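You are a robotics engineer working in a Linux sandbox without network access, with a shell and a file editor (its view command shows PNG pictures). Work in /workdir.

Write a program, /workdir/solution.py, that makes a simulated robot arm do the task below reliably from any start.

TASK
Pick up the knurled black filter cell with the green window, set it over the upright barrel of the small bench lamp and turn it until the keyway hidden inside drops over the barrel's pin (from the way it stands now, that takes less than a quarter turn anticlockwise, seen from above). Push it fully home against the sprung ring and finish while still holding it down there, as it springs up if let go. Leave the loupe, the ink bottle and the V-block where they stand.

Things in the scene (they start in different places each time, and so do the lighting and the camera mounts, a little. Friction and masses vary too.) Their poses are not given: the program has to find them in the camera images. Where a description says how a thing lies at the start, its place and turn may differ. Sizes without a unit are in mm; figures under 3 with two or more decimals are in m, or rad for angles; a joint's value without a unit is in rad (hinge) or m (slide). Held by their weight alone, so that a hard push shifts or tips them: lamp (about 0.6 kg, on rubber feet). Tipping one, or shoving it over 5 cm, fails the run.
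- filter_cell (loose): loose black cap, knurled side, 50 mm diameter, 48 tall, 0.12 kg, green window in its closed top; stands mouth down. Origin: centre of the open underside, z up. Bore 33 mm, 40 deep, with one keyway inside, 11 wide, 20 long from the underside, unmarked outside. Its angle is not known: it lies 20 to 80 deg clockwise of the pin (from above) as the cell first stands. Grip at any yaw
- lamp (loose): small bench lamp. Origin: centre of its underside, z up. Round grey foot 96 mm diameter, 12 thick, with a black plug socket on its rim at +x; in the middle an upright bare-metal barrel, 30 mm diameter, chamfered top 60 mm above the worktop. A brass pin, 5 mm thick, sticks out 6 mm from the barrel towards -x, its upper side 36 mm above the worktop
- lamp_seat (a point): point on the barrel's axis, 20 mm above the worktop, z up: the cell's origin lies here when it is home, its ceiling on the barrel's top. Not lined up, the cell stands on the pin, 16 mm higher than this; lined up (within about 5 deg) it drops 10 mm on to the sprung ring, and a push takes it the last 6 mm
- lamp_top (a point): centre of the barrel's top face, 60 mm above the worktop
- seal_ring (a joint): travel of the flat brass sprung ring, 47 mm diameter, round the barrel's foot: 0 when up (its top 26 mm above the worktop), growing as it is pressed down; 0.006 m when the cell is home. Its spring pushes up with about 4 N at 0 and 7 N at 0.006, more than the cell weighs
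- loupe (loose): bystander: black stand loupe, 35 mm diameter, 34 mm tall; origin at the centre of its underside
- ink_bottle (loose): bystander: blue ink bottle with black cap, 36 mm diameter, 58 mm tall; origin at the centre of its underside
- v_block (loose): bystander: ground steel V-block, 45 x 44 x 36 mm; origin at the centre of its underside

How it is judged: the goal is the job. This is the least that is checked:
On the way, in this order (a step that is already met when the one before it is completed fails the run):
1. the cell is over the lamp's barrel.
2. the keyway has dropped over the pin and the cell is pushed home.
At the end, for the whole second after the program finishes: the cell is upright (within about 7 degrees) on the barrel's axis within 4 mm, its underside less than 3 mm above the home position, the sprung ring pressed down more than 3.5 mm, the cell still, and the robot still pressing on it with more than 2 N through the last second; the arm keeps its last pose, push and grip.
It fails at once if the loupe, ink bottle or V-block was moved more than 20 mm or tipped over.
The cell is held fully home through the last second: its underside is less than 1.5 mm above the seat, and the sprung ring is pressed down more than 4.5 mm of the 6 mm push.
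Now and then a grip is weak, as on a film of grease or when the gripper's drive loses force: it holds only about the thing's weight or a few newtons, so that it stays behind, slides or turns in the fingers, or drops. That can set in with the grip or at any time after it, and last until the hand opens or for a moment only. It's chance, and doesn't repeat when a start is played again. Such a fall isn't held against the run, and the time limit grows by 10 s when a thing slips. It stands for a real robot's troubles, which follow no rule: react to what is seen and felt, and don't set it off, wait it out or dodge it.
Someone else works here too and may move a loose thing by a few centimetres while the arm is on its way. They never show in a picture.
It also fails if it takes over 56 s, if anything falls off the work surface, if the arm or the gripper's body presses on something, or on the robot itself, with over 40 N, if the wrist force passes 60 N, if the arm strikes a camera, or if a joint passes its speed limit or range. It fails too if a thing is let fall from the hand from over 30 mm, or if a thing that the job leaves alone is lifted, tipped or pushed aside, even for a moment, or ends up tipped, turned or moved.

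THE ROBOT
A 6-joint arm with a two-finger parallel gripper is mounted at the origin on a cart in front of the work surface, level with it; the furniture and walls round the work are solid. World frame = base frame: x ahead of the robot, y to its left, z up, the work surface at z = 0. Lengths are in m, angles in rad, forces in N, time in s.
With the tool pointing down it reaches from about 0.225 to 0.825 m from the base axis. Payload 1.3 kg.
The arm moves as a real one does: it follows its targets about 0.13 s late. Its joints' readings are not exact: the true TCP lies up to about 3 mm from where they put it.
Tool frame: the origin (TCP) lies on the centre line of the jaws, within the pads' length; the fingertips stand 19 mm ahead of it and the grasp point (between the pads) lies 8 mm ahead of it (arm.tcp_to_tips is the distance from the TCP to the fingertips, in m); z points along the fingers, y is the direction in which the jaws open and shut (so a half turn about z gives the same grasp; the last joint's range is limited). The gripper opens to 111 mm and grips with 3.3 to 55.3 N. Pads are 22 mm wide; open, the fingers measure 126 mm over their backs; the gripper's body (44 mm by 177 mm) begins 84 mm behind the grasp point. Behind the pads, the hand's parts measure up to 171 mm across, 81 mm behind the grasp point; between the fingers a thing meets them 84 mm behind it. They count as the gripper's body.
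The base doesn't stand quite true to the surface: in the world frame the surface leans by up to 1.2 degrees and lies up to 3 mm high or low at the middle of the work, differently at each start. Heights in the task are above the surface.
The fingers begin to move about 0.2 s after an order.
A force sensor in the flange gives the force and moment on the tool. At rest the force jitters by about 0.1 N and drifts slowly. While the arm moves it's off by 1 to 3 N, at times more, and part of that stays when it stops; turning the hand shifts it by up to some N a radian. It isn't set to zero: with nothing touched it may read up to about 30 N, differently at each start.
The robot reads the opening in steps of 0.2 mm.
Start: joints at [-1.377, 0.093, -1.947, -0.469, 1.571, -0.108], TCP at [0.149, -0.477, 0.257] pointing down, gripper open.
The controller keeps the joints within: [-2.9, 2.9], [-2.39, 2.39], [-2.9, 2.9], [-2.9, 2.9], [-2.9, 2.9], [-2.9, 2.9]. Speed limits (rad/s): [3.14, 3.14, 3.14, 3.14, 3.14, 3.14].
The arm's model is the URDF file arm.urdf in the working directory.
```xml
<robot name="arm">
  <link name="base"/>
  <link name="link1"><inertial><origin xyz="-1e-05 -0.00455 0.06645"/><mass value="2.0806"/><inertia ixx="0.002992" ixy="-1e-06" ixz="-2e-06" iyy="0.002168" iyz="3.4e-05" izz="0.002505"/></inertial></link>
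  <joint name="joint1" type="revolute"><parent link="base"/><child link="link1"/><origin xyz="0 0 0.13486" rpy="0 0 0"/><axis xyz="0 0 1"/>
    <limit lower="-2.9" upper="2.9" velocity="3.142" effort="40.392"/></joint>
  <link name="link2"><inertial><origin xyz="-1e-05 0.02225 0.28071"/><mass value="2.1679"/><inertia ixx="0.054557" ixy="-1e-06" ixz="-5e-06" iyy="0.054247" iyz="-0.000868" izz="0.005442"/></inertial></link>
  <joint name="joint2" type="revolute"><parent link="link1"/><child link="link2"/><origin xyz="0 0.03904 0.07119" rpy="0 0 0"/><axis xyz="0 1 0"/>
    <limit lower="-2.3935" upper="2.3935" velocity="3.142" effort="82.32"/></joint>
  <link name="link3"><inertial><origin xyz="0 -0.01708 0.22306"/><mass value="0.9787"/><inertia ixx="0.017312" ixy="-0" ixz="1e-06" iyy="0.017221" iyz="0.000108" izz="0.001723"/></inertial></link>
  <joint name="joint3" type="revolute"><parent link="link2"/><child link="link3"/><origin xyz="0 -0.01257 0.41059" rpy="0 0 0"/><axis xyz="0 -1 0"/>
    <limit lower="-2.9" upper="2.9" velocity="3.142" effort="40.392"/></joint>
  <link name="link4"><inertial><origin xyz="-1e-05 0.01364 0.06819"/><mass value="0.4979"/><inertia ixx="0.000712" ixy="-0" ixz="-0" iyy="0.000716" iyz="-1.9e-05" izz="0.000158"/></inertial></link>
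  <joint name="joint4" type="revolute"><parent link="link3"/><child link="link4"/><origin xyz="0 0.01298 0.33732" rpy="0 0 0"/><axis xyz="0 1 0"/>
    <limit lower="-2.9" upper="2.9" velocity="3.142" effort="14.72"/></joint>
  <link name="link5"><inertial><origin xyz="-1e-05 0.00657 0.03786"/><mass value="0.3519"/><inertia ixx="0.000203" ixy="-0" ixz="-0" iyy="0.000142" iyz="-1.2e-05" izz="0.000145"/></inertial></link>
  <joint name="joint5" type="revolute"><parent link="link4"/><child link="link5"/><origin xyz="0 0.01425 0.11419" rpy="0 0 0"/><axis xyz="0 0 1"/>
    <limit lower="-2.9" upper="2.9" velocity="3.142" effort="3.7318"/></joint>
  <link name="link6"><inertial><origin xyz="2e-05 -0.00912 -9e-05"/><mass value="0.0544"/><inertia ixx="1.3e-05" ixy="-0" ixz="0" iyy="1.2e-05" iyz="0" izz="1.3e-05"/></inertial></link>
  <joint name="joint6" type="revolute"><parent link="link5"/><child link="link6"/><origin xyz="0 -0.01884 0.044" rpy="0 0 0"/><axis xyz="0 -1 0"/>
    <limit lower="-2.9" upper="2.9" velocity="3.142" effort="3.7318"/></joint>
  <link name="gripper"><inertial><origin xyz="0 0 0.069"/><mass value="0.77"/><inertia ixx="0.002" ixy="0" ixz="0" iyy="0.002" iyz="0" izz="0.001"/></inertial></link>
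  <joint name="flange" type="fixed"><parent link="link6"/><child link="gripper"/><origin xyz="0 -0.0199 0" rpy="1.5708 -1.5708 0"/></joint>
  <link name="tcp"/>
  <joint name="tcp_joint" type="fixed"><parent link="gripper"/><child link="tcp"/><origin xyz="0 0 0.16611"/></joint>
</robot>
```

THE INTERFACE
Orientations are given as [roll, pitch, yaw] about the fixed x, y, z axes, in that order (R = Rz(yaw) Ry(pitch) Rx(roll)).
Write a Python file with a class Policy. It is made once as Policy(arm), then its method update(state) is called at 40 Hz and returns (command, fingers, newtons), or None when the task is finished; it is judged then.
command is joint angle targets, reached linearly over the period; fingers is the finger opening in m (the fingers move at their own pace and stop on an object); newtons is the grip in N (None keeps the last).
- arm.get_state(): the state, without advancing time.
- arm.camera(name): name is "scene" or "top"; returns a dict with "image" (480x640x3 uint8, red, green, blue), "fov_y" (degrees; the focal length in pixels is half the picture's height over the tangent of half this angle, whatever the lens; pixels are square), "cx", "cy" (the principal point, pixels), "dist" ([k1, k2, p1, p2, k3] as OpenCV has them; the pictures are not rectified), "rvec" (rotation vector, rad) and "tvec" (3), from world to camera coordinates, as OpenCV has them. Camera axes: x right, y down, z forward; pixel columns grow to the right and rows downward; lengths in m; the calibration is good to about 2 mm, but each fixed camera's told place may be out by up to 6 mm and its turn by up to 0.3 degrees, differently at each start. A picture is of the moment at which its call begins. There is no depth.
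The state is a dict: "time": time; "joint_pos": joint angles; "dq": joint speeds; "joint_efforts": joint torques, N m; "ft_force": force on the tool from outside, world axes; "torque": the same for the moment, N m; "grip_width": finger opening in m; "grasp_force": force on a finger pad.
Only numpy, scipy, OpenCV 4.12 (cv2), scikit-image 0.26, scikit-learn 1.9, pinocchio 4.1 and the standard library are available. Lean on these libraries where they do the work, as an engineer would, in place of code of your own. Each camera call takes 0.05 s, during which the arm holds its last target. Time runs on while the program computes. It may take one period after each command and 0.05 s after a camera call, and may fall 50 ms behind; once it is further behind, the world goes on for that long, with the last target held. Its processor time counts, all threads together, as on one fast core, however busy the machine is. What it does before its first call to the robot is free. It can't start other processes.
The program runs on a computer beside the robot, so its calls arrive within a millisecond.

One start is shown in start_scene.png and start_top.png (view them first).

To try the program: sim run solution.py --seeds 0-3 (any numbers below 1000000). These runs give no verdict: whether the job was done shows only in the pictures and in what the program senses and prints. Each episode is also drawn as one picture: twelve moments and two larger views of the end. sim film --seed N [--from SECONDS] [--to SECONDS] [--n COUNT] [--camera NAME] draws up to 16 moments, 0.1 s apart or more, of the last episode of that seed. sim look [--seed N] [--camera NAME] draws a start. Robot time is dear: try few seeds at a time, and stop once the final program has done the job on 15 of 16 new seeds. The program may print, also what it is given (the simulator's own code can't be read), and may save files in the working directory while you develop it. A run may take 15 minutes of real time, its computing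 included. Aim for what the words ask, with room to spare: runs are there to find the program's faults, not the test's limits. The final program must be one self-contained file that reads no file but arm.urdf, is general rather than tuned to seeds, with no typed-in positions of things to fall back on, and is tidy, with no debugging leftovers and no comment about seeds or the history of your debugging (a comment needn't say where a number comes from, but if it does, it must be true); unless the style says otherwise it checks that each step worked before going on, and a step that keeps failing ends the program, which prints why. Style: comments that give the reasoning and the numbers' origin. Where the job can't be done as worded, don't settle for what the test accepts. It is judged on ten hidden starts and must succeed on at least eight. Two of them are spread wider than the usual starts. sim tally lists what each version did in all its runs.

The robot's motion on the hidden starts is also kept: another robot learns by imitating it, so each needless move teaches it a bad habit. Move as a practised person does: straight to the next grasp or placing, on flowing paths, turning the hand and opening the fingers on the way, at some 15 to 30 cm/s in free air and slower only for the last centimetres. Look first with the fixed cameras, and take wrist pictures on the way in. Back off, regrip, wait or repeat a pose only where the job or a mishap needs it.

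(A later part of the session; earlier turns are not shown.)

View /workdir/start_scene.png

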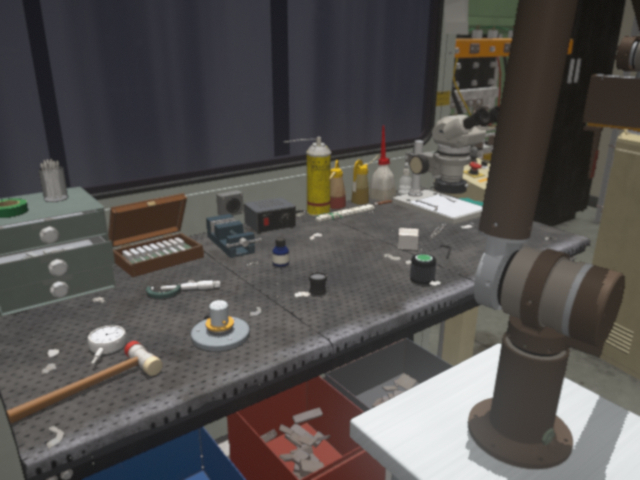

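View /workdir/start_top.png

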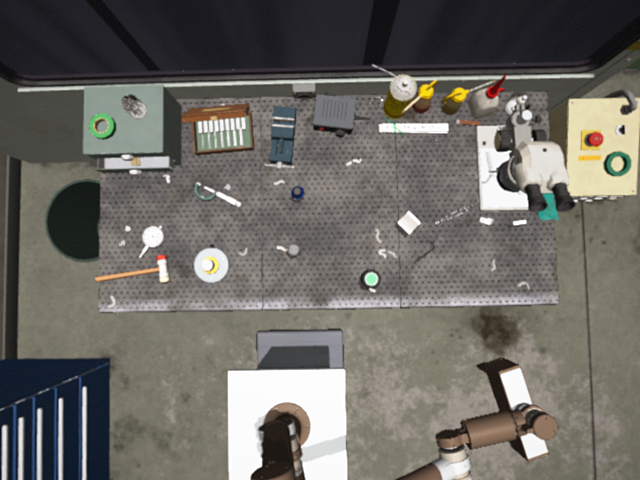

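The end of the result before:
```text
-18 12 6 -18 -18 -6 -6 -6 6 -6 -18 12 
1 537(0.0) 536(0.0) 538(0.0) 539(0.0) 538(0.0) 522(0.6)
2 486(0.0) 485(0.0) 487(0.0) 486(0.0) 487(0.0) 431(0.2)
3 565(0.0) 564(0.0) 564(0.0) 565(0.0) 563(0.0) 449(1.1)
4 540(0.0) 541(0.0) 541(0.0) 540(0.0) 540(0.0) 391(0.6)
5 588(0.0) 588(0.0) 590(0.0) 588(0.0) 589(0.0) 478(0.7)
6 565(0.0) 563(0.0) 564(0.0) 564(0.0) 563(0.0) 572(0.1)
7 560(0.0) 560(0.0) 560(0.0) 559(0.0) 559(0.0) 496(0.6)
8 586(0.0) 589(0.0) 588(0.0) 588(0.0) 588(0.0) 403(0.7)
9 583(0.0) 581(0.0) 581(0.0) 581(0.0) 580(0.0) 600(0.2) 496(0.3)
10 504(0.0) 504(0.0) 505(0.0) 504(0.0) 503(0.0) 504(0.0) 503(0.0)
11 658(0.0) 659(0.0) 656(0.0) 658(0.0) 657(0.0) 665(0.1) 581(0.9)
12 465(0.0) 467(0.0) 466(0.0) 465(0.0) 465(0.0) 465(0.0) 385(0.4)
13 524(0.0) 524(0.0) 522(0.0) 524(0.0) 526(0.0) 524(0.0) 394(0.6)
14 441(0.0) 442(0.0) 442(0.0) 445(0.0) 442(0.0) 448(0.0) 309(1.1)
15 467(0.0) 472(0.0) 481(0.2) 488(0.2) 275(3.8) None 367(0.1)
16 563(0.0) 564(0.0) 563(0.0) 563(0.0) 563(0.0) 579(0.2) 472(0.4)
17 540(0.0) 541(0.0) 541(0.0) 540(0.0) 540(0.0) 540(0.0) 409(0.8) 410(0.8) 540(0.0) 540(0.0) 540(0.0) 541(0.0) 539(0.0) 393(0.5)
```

```bash
cd /workdir; PYTHONPATH=dev python3 - <<'E'
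from ed import *
between("        # From above while the hand","        yield from self.until(arrival - 0.1)",'''        # The lamp, while the hand does not yet cover it from above.
        yield from self.until(arrival - 0.9)
        self.track("lamp", (yield from self.look("top")))
        arrival = max(arrival, self.path.go(self.lamp_pose(CARRY, yaw), self.now))
        # The cell, in time to clear the barrel should it have slid down.
        yield from self.until(arrival - 0.55)
        self.sight_held((yield from self.look("scene")))
        arrival = max(arrival, self.path.go(self.lamp_pose(CARRY, yaw), self.now))
''')
rep('''        else:  # shadows shift an outline by less than this
            moved = np.linalg.norm(view.project(seen) - before) > 1.5''','''        else:  # the hand's shadow shifts a mark by up to about a pixel
            moved = np.linalg.norm(view.project(seen) - before) > 2.0''')
save()
s=open('dev/inj.py').read()
s=s.replace("('grease','behind','grease2')","('grease','behind','grease2','loose','fall')").replace("y+1.9","y+.9")
s=s.replace("        if MODE in('aim'","""        if MODE=='loose' and not s.done:
            if ph=='turn': s.t0=s.t0 or s.now
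            if s.t0 and w>.05: s.done=True
            if s.t0 and not s.done and s.now>s.t0+.4: w=.0505
        if MODE=='fall' and not s.done and ph=='press':
            if s.height()<.052: s.t0=s.t0 or s.now
            if s.t0: w=.053
            if s.t0 and s.now>s.t0+.3: s.done=True
        if MODE in('aim'""")
open('dev/inj.py','w').write(s)
E
. dev/inj.sh; inj behind 10; inj loose 5; inj fall 7; inj past 4
```

```text
== behind
seed 10: ran (14.85 s)
  peaks (forces smoothed over 0.04 s; joint_speed as a share of its limit): {'wrist_N': 15.9, 'joint_speed': 0.23}
  printed:
    The cell has slipped from the fingers; fetching it again.
    The cell is home and is held down with 16 N.
    3.67 window  -27.7 held [ 0.  -0.   8.8] h 17.9 F -0.9 yaw -56
    4.00 window None 0.0 held [  0.   -0.  -18.8] h 19.1 F -0.1 yaw -56
    6.60 window  0.3 held [-0.4  0.   8.6] h 16.1 F -2.2 yaw -56
    8.12 window  -0.8 held [ 0.  -0.   8.7] h 58.1 F -1.0 yaw -56
    8.57 window  0.3 held [-0.4 -0.   8.3] h 58.7 F -1.3 yaw -56
    10.50 window  0.3 held [-0.6 -0.   8.3] h 17.7 F 7.1 yaw -56
    12.18 window  0.4 held [0.2 0.  7.8] h 9.1 F 0.1 yaw -28
    13.43 window  0.4 held [0.9 0.1 7.8] h 1.0 F 16.4 yaw -29
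    13.43 END h 0.9
    log 22
seed 10 drawn, picture: /workdir/pics/film_35_10.png
== loose
seed 5: ran (16.65 s)
  peaks (forces smoothed over 0.04 s; joint_speed as a share of its limit): {'wrist_N': 17.89, 'joint_speed': 0.55}
  printed:
    The cell slides in the fingers or sticks; taking a fresh grip.
    The cell is home and is held down with 17 N.
    4.92 window  0.5 held [ 0.4 -0.   8.7] h 25.5 F -2.9 yaw -73
    6.47 window  0.2 held [0.2 0.1 8.7] h 59.3 F -2.5 yaw -73
    6.92 window  0.1 held [0.2 0.1 8.7] h 58.1 F -2.5 yaw -74
    9.18 window  0.1 held [0.2 0.1 8.6] h 14.5 F 7.4 yaw -74
    10.60 window  4.9 held [-0.1  0.1  8.7] h 9.0 F 2.6 yaw -52
    10.68 window  1.2 held [-0.1  0.1 13.5] h 13.3 F 2.1 yaw -52
    11.15 window  2.8 held [-0.1  0.1 14.1] h 11.9 F -0.1 yaw -52
    12.57 window  -2.6 held [0. 0. 9.] h 16.9 F -0.6 yaw -96
    13.15 window  0.2 held [-0.1  0.   6.5] h 13.7 F 7.5 yaw -96
    14.22 window  -0.1 held [-0.2 -0.1  7.3] h 9.0 F 1.4 yaw -81
    15.22 window  -0.3 held [-0.2 -0.1  7.3] h 1.7 F 17.2 yaw -81
    15.22 END h 1.7
    log 23
seed 5 drawn, picture: /workdir/pics/film_36_5.png
== fall
seed 7: ran (17.3 s, 0.12 s of it while the program computed)
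  peaks (forces smoothed over 0.04 s; joint_speed as a share of its limit): {'wrist_N': 19.0, 'joint_speed': 0.4}
  printed:
    The cell slides in the fingers or sticks; taking a fresh grip.
    The cell slides in the fingers or sticks; taking a fresh grip.
    The cell is home and is held down with 17 N.
    4.92 window  0.6 held [ 0.3 -0.   8.7] h 25.6 F -2.1 yaw -71
    6.25 window  -2.2 held [0.3 0.  8.9] h 58.7 F -0.4 yaw -71
    6.70 window  -0.9 held [-0.   0.1  7.8] h 56.7 F 0.3 yaw -71
    7.90 window  -17.9 held [-0.2  0.1  7.5] h 30.6 F 10.1 yaw -71
    8.97 window  -2.7 held [  0.1   0.  -10.7] h 15.9 F 0.2 yaw -71
    10.20 window  -3.7 held [0. 0. 9.] h 16.6 F 4.8 yaw -96
    10.40 window  -0.1 held [-2.2  0.3  6. ] h 13.4 F 7.5 yaw -95
    12.03 window  -0.4 held [-2.9  0.3  7. ] h 9.3 F 9.5 yaw -75
    12.32 window  -0.3 held [-2.9  0.3  6.9] h 6.7 F 13.1 yaw -75
    13.25 window  1.3 held [-2.9  0.3  6.9] h 7.8 F -2.1 yaw -74
    14.12 window  -1.5 held [0. 0. 9.] h 5.9 F 2.4 yaw -75
    14.20 window  -0.0 held [-1.8  0.4  8.5] h 5.0 F 2.9 yaw -75
    15.75 window  -0.1 held [-2.4  0.6  8.7] h -0.5 F 17.0 yaw -75
    15.75 END h -0.4
    log 24
seed 7 drawn, picture: /workdir/pics/film_37_7.png
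== past
seed 4: ran (34.38 s)
  peaks (forces smoothed over 0.04 s; joint_speed as a share of its limit): {'wrist_N': 17.95, 'joint_speed': 0.61}
  printed:
    The cell slides in the fingers or sticks; taking a fresh grip.
    No keyway yet; taking a fresh grip to turn further.
    No keyway yet; taking a fresh grip to turn further.
    The cell slides in the fingers or sticks; taking a fresh grip.
    The cell slides in the fingers or sticks; taking a fresh grip.
    The cell is home and is held down with 17 N.
    3.88 window  -0.0 held [-0.4  0.   8.7] h 21.0 F -2.8 yaw -63
    4.85 window  -0.1 held [-0.4 -0.   8.7] h 57.2 F -1.2 yaw -29
    5.30 window  -0.1 held [-0.3 -0.   8.6] h 59.0 F -2.5 yaw -11
    7.90 window  5.6 held [-0.9 -0.   8.6] h 9.6 F 9.4 yaw -11
    7.97 window  0.2 held [-0.   0.4 13.5] h 14.5 F 11.5 yaw -11
    9.00 window  -2.2 held [ 0.2  0.5 13.5] h 17.9 F 2.0 yaw -11
    9.88 window  -0.3 held [0. 0. 9.] h 16.0 F -0.3 yaw -11
    10.47 window  -0.1 held [0.2 0.1 8.7] h 14.7 F 8.7 yaw -11
    14.93 window  1.6 held [-0.   0.1  9.1] h 17.9 F -0.0 yaw 101
    17.90 window None 0.0 held [0. 0. 9.] h 16.6 F 1.9 yaw -108
    18.15 window None 0.0 held [0. 0. 9.] h 16.2 F 7.1 yaw -107
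    22.62 window  -2.4 held [0.  0.  8.9] h 19.6 F -0.1 yaw 4
    24.70 window None 0.0 held [0. 0. 9.] h 16.0 F 2.6 yaw -107
    24.93 window None 0.0 held [0. 0. 9.] h 15.7 F 6.9 yaw -107
    27.93 window  -2.7 held [0.  0.  9.2] h 12.2 F 6.9 yaw -35
    29.00 window  -2.6 held [ 0.  -0.   6.5] h 10.0 F 1.2 yaw -36
    29.88 window  -1.8 held [0. 0. 9.] h 6.1 F 2.7 yaw -35
    29.95 window  -0.1 held [ 0.1 -0.3  7.6] h 4.3 F 3.0 yaw -35
    30.05 window  0.2 held [ 0.2 -0.5  7.6] h 4.1 F 1.1 yaw -35
    30.52 window  1.6 held [ 0.2 -0.6  7.6] h 4.8 F -0.9 yaw -35
    31.40 window  -0.9 held [0. 0. 9.] h 5.8 F 1.9 yaw -36
    31.48 window  -0.2 held [ 0.1 -0.2  8.3] h 5.0 F 3.0 yaw -36
    32.95 window  0.1 held [ 0.1 -0.3  8.2] h -1.2 F 16.6 yaw -36
    32.95 END h -1.2
    log 25
seed 4 drawn, picture: /workdir/pics/film_38_4.png
```

```bash
cd /workdir; python3 dev/p2.py 25 6.5 8.6; cp pics/p.png pics/a.png; python3 dev/p2.py 25 26.5 33; cp pics/p.png pics/b.png; python3 dev/p2.py 24 9 16;python3 dev/views.py 24 25
```

View /workdir/pics/a.png

View /workdir/pics/b.png

View /workdir/pics/z.png

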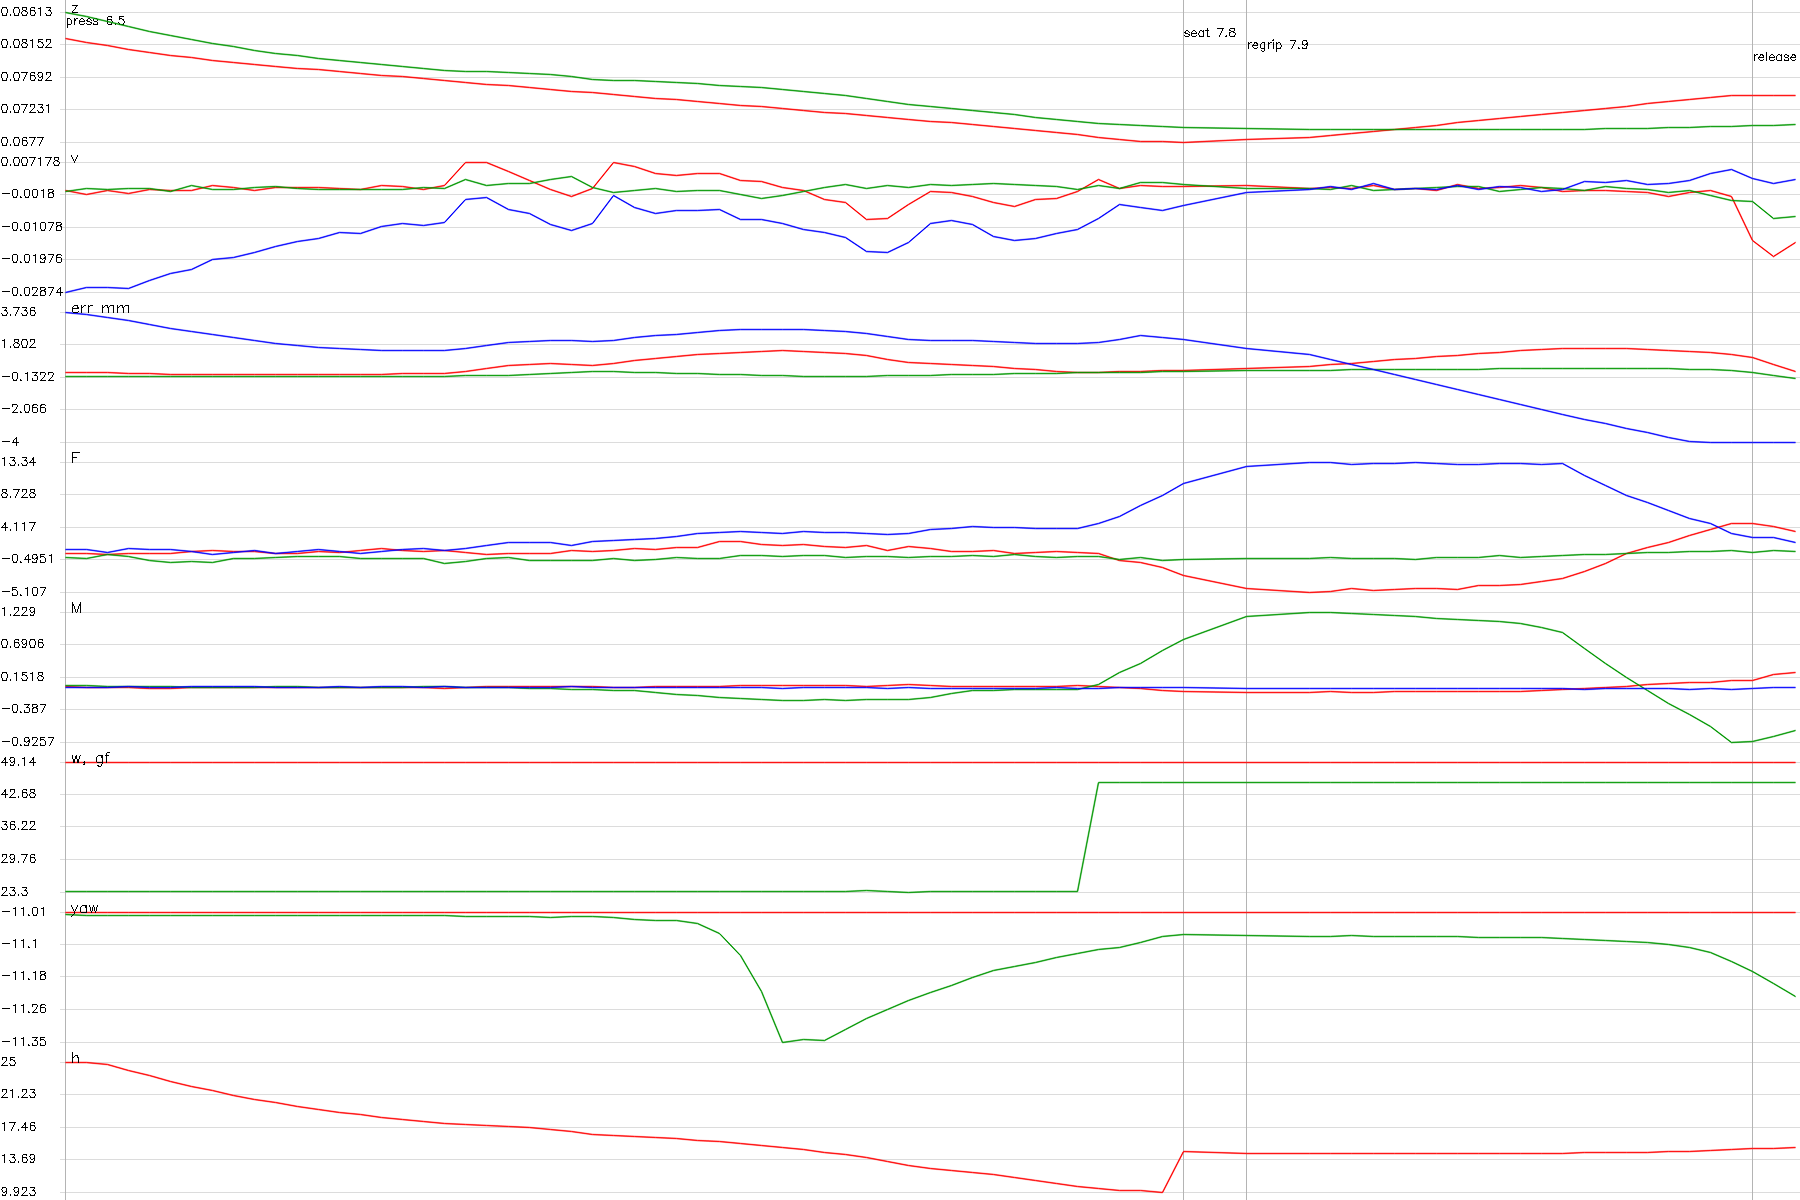

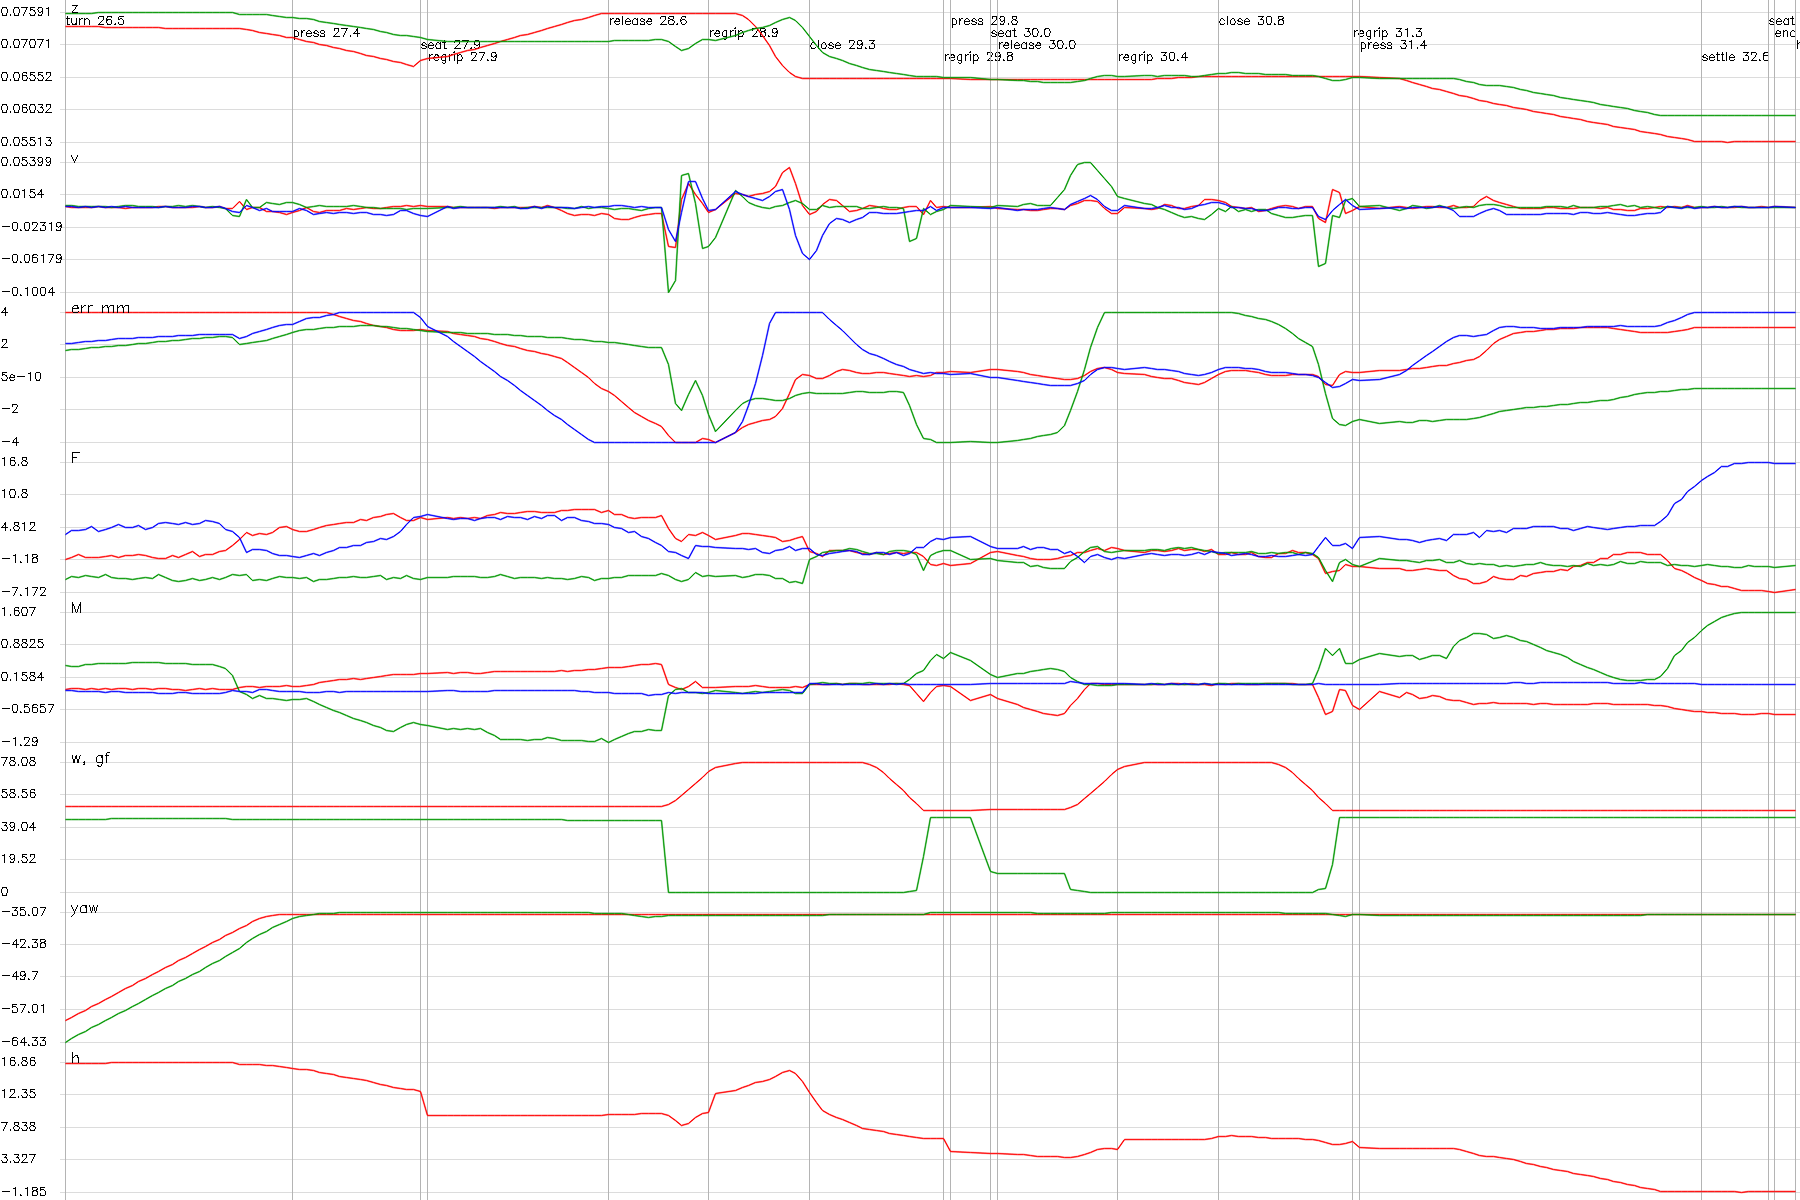

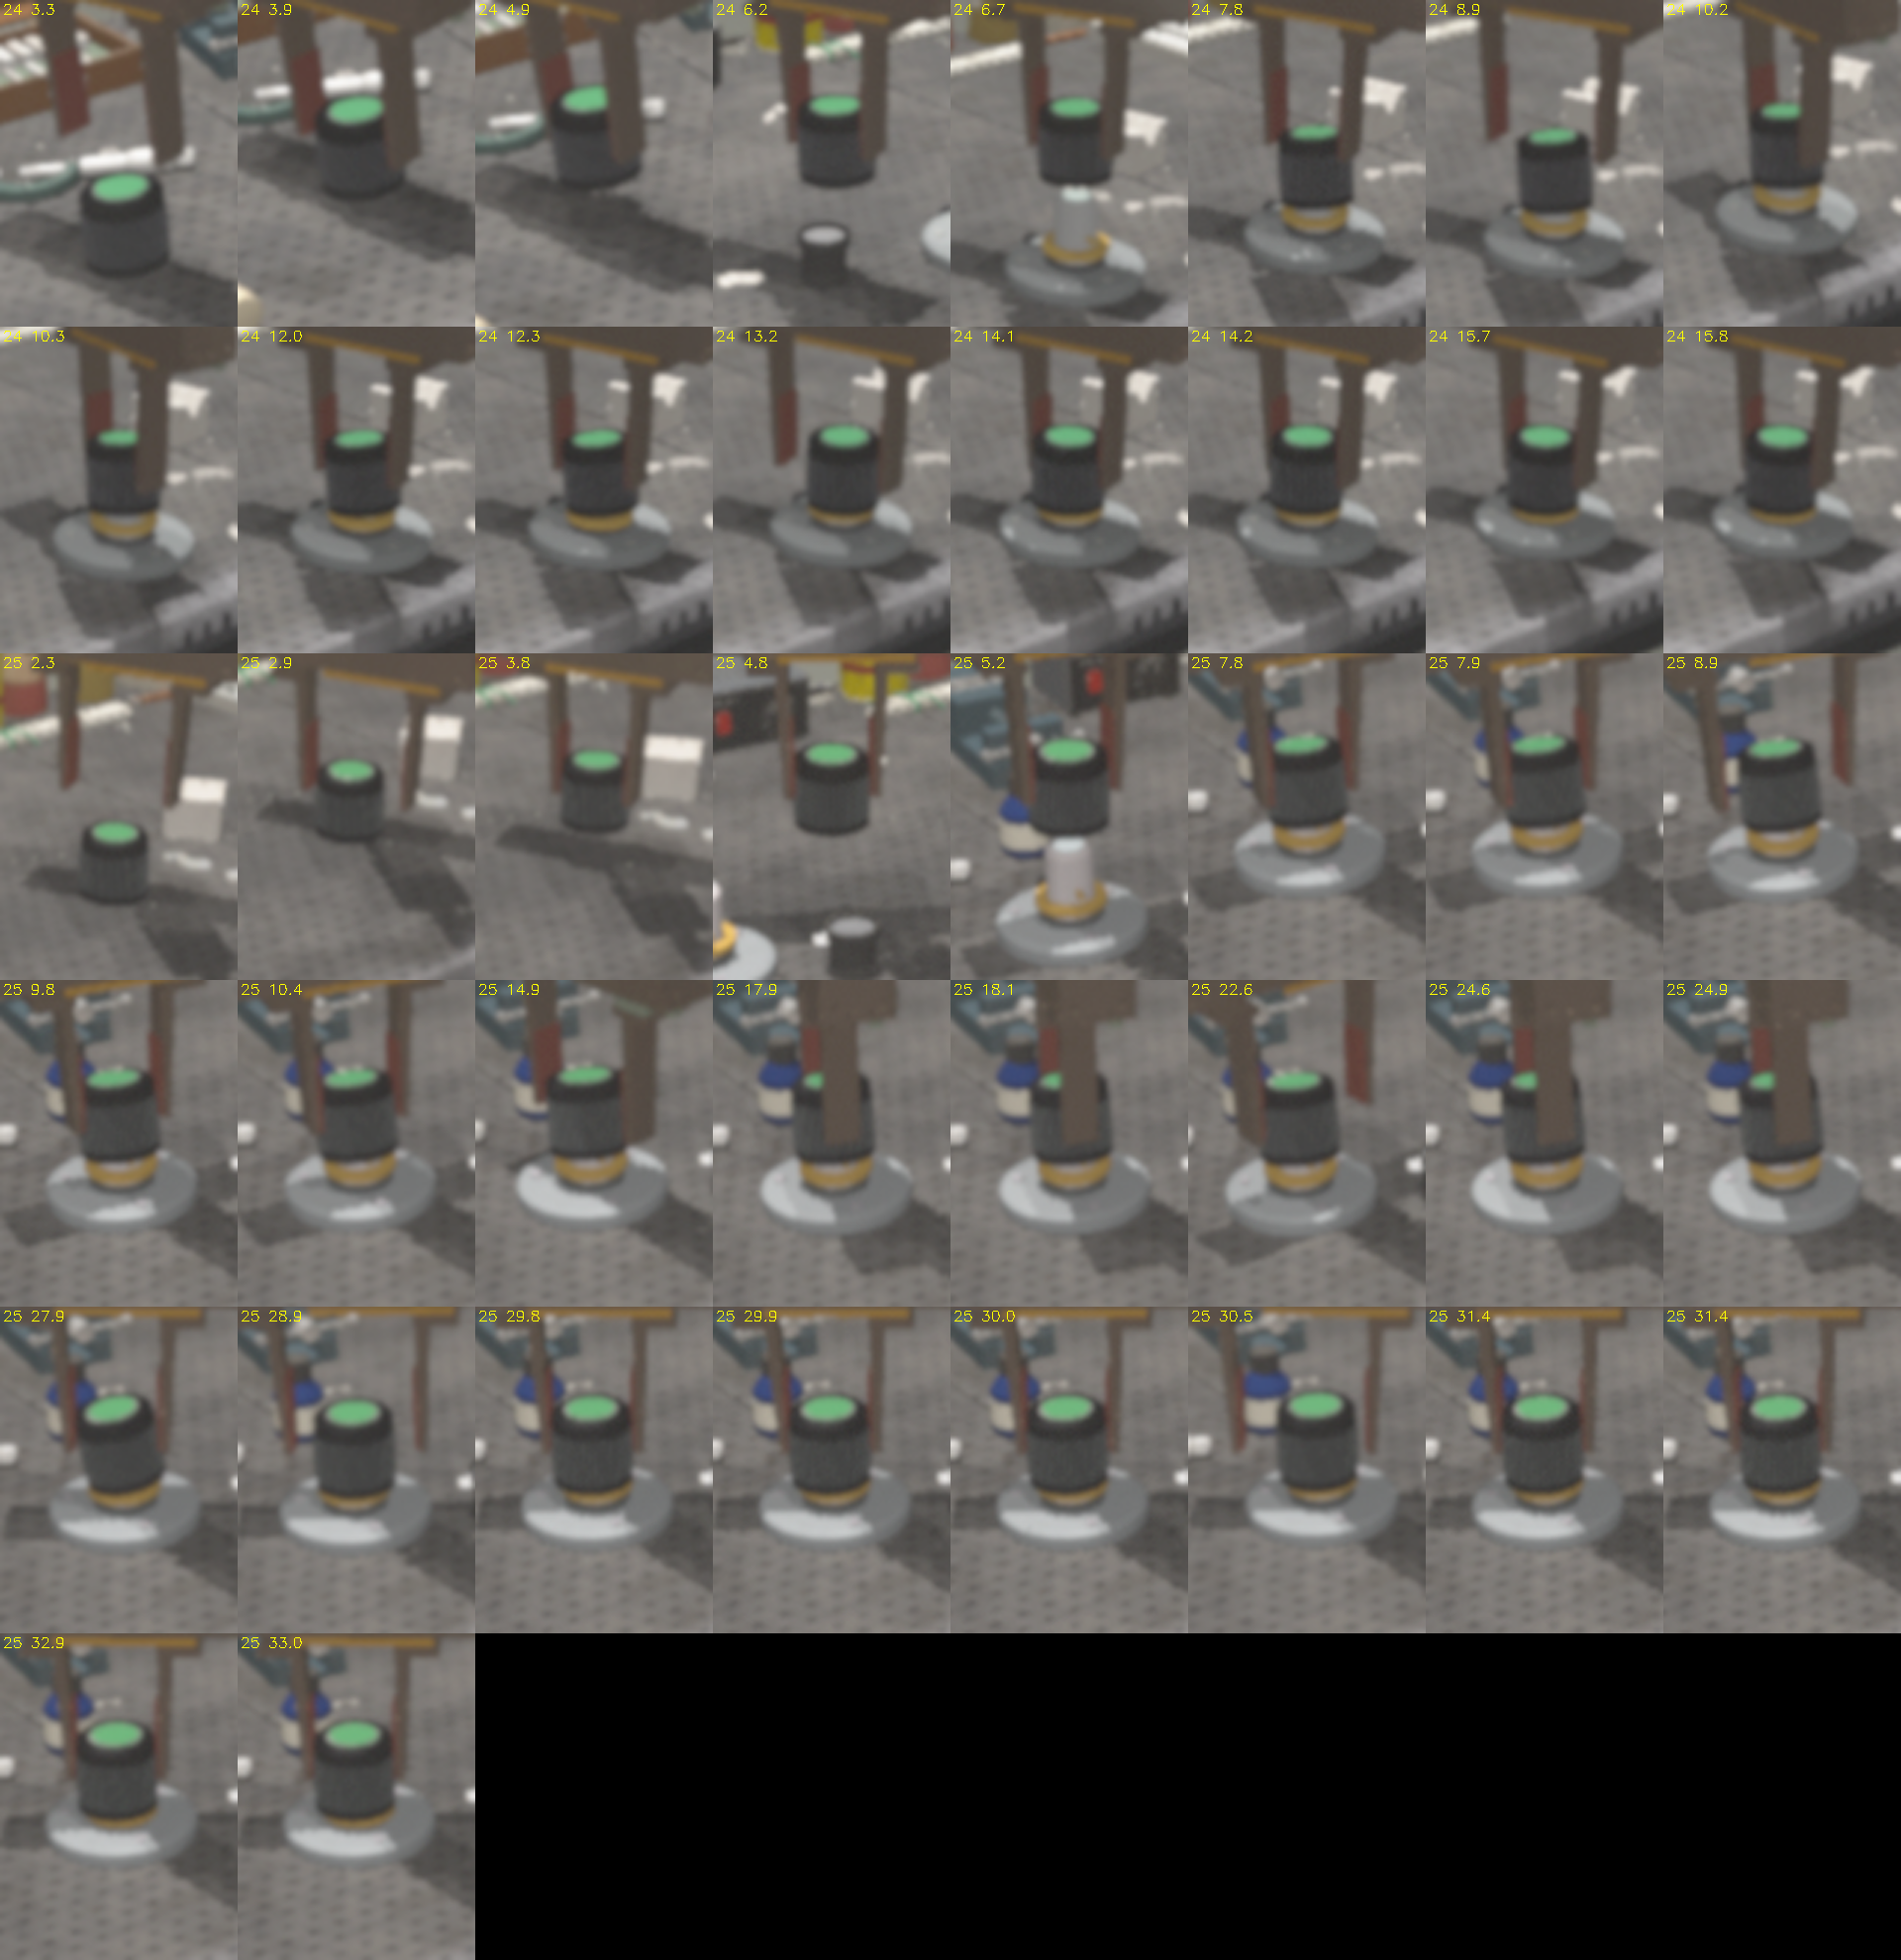

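```bash
cd /workdir; PYTHONPATH=dev python3 - <<'E'
import ed
from ed import *
rep('< GRIP_FORCE / 2','< 0.7 * GRIP_FORCE')
i=ed.s.index("        level, yaw = ON_RING, self.path.goal[3]")
ed.s=ed.s[:i]+'''        on_pin = self.height() > (ON_RING + ON_PIN) / 2
        self.survey.add("held", GRIP_DEPTH * UP, [0.001, 0.0004, 0.003])
        if on_pin:
            yield from self.stand_up()
        else:
            yield from self.until(self.path.go(self.lamp_pose(ON_RING, self.path.goal[3]), self.now))
            self.zero_force()
        if not (yield from self.close()):
            raise Dropped
        self.sight_held((yield from self.look("scene")))

    def stand_up(self):
        """Let go on the pin, the cell leans away from it; push it upright with a finger.

        The jaws must shut along the pin for that. They also have to rise with the cell's
        low edge, by about 8 mm, or the pad's friction locks it as it leans.
        """
        # Of the two such yaws, the one that leaves the wrist room to turn anticlockwise.
        yaw = (self.lamp_yaw + np.radians(45)) % np.pi - np.radians(135)
        yield from self.until(self.path.go(self.lamp_pose(ON_PIN - 0.008, yaw), self.now))
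        self.zero_force()
        self.path.go(self.lamp_pose(ON_PIN + 0.002, yaw), self.now + 0.1, speed=0.016)
        for opening in np.linspace(0.068, 2 * CELL_R, 24):
            self.fingers = opening
            yield
'''
save()
E
cat > dev/scan.py <<'E'
import pickle,glob,numpy as np,sys
for f in sorted(glob.glob('logs/r*.pkl'))[int(sys.argv[1]):]:
    L,V,ev=pickle.load(open(f,'rb'))
    w=[(l[1]['time'],l[0],l[1]['grasp_force']) for l in L if l[0] in('carry','line_up','press','turn','settle','hold','seat') and l[1]['grasp_force']<40]
    W=[round(l[1]['grip_width']*1e3,1) for i,l in enumerate(L) if l[0]=='turn' and L[i-1][0]!='turn']
    print(f,'weak %.1f-%.1f %s %.0fN'%(w[0][0],w[-1][0],w[0][1],w[0][2]) if w else '',W)
E
. dev/inj.sh; inj loose 5; inj fall 7; python3 dev/scan.py 0
```

```text
== loose
seed 5: ran (18.35 s)
  peaks (forces smoothed over 0.04 s; joint_speed as a share of its limit): {'wrist_N': 15.5, 'joint_speed': 0.54}
  printed:
    The cell slides in the fingers or sticks; taking a fresh grip.
    The cell is home and is held down with 15 N.
    4.92 window  -0.6 held [ 0.4 -0.   8.7] h 25.6 F -2.8 yaw -73
    6.47 window  -0.3 held [-0.   0.   8.2] h 59.2 F -2.5 yaw -73
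    6.92 window  0.0 held [-0.1  0.1  8. ] h 58.1 F -2.5 yaw -74
    9.62 window  3.8 held [-0.1  0.1  7.9] h 11.0 F 13.3 yaw -73
    11.15 window  6.6 held [ 0.   0.  12.1] h 7.6 F 0.4 yaw -54
    11.22 window  1.8 held [-0.   0.1 18.7] h 13.7 F -0.3 yaw -54
    11.70 window  1.3 held [-0.   0.1 19.5] h 13.6 F -1.8 yaw -54
    13.60 window  -1.4 held [0. 0. 9.] h 17.8 F -2.3 yaw -96
    14.38 window  -0.0 held [-0.5  0.1  8.2] h 14.9 F 9.5 yaw -96
    15.62 window  -0.3 held [-0.4  0.   8.4] h 8.3 F 0.9 yaw -80
    16.93 window  -0.1 held [-0.4 -0.   8.4] h 0.7 F 15.2 yaw -80
    16.93 END h 0.6
    log 26
seed 5 drawn, picture: /workdir/pics/film_39_5.png
== fall
seed 7: ran (15.47 s)
  peaks (forces smoothed over 0.04 s; joint_speed as a share of its limit): {'wrist_N': 17.47, 'joint_speed': 0.4}
  printed:
    The cell slides in the fingers or sticks; taking a fresh grip.
    The cell is home and is held down with 17 N.
    4.92 window  0.6 held [ 0.3 -0.   8.7] h 25.6 F -2.1 yaw -71
    6.25 window  -0.7 held [0.3 0.  8.9] h 58.7 F -0.4 yaw -71
    6.70 window  -0.3 held [0.2 0.  8.5] h 57.5 F 0.1 yaw -71
    7.88 window  -18.5 held [0.  0.1 8.4] h 31.4 F 9.5 yaw -71
    8.68 window  1.5 held [  0.2   0.  -10.2] h 12.6 F 0.9 yaw -71
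    10.38 window  0.5 held [0. 0. 9.] h 17.0 F -0.9 yaw -96
    11.25 window  0.1 held [-0.6  0.1  9.5] h 14.2 F 8.1 yaw -96
    13.05 window  -0.4 held [-0.7  0.   9.9] h 9.2 F 2.1 yaw -64
    14.05 window  -0.1 held [-0.7  0.1  9.9] h 1.8 F 17.0 yaw -64
    14.05 END h 1.8
    log 27
seed 7 drawn, picture: /workdir/pics/film_40_7.png
logs/r001.pkl  []
logs/r002.pkl  [49.0]
logs/r003.pkl  [49.0]
logs/r004.pkl  [49.0]
logs/r005.pkl  [49.0]
logs/r006.pkl  [49.0]
logs/r007.pkl  [49.0]
logs/r008.pkl  [49.0]
logs/r009.pkl  [49.0]
logs/r010.pkl  [49.0]
logs/r011.pkl  [49.0]
logs/r012.pkl  [49.0]
logs/r013.pkl  [49.0]
logs/r014.pkl weak 4.4-9.2 carry 34N [49.0]
logs/r015.pkl  [49.0]
logs/r016.pkl  [49.0]
logs/r017.pkl weak 5.2-5.7 carry 0N [49.0]
logs/r018.pkl weak 3.2-7.5 carry 0N []
logs/r019.pkl weak 9.2-14.8 turn 3N [49.0]
logs/r020.pkl  [49.0]
logs/r021.pkl  [49.0, 50.1, 49.7, 49.0, 49.1]
logs/r022.pkl weak 3.2-7.5 carry 0N [49.0]
logs/r023.pkl weak 9.8-10.6 turn 2N [49.0, 49.9]
logs/r024.pkl weak 5.8-7.8 carry 25N [50.6]
logs/r025.pkl weak 3.5-30.0 carry 32N [49.0, 51.5, 51.5]
logs/r026.pkl weak 4.5-11.1 carry 26N [49.0, 49.1]
logs/r027.pkl weak 7.4-7.8 press 0N [50.1]
```

```bash
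cd /workdir; PYTHONPATH=dev python3 - <<'E'
from ed import *
rep("< -0.006 or self.weak:","< -0.006:")
rep('''    @property
    def weak(self):
        return self.state["grasp_force"] < 0.7 * GRIP_FORCE

''','')
rep("            if not self.weak:\n",'            if self.state["grasp_force"] > 0.7 * GRIP_FORCE:\n')
rep('''            if height < -0.005 or (self.weak and height < ON_PIN):
                self.path.hold(self.path.at(self.now))
                return False''','''            if height < -OVERTRAVEL:
                return False''')
rep("            firm = firm and not self.weak\n","")
rep("                yield from self.settle()\n","                firm = yield from self.settle()\n")
rep("self.height() > -0.005:","self.height() > -OVERTRAVEL:")
rep('''HOLD_FORCE - self.push), -0.004, 0.008)
            yield from self.tick()
''','''HOLD_FORCE - self.push), -0.004, 0.008)
            yield from self.tick()
        return steady == 8
''')
rep('"""Bring the push to the holding force and see that it stays there."""','"""Bring the push to the holding force; tells whether it stays there for 0.2 s."""')
rep("LEVER = 0.20 ","OVERTRAVEL = 0.005     # twice the height's worst error seen: further down, the cell is slipping\nLEVER = 0.20 ")
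save()
E
sed -i '/@property/d;/def weak/d' dev/inj.py
sim look --seed 100 --camera top; for s in $(seq 101 139); do sim look --seed $s --camera top >/dev/null; done; ls pics | head -80
```

```text
picture: /workdir/pics/look_1.png
a.png
b.png
film_13_4.png
film_15_0.png
film_15_1.png
film_21_2.png
film_21_3.png
film_21_4.png
film_21_5.png
film_21_6.png
film_21_7.png
film_29_10.png
film_29_11.png
film_29_12.png
film_29_13.png
film_29_14.png
film_29_15.png
film_29_8.png
film_29_9.png
film_30_3.png
film_31_10.png
film_32_5.png
film_33_11.png
film_34_4.png
film_35_10.png
film_36_5.png
film_37_7.png
film_38_4.png
film_39_5.png
film_40_7.png
look_1.png
look_10.png
look_11.png
look_12.png
look_13.png
look_14.png
look_15.png
look_16.png
look_17.png
look_18.png
look_19.png
look_2.png
look_20.png
look_21.png
look_22.png
look_23.png
look_24.png
look_25.png
look_26.png
look_27.png
look_28.png
look_29.png
look_3.png
look_30.png
look_31.png
look_32.png
look_33.png
look_34.png
look_35.png
look_36.png
look_37.png
look_38.png
look_39.png
look_4.png
look_40.png
look_5.png
look_6.png
look_7.png
look_8.png
look_9.png
m_scene.png
m_top.png
p.png
z.png
```

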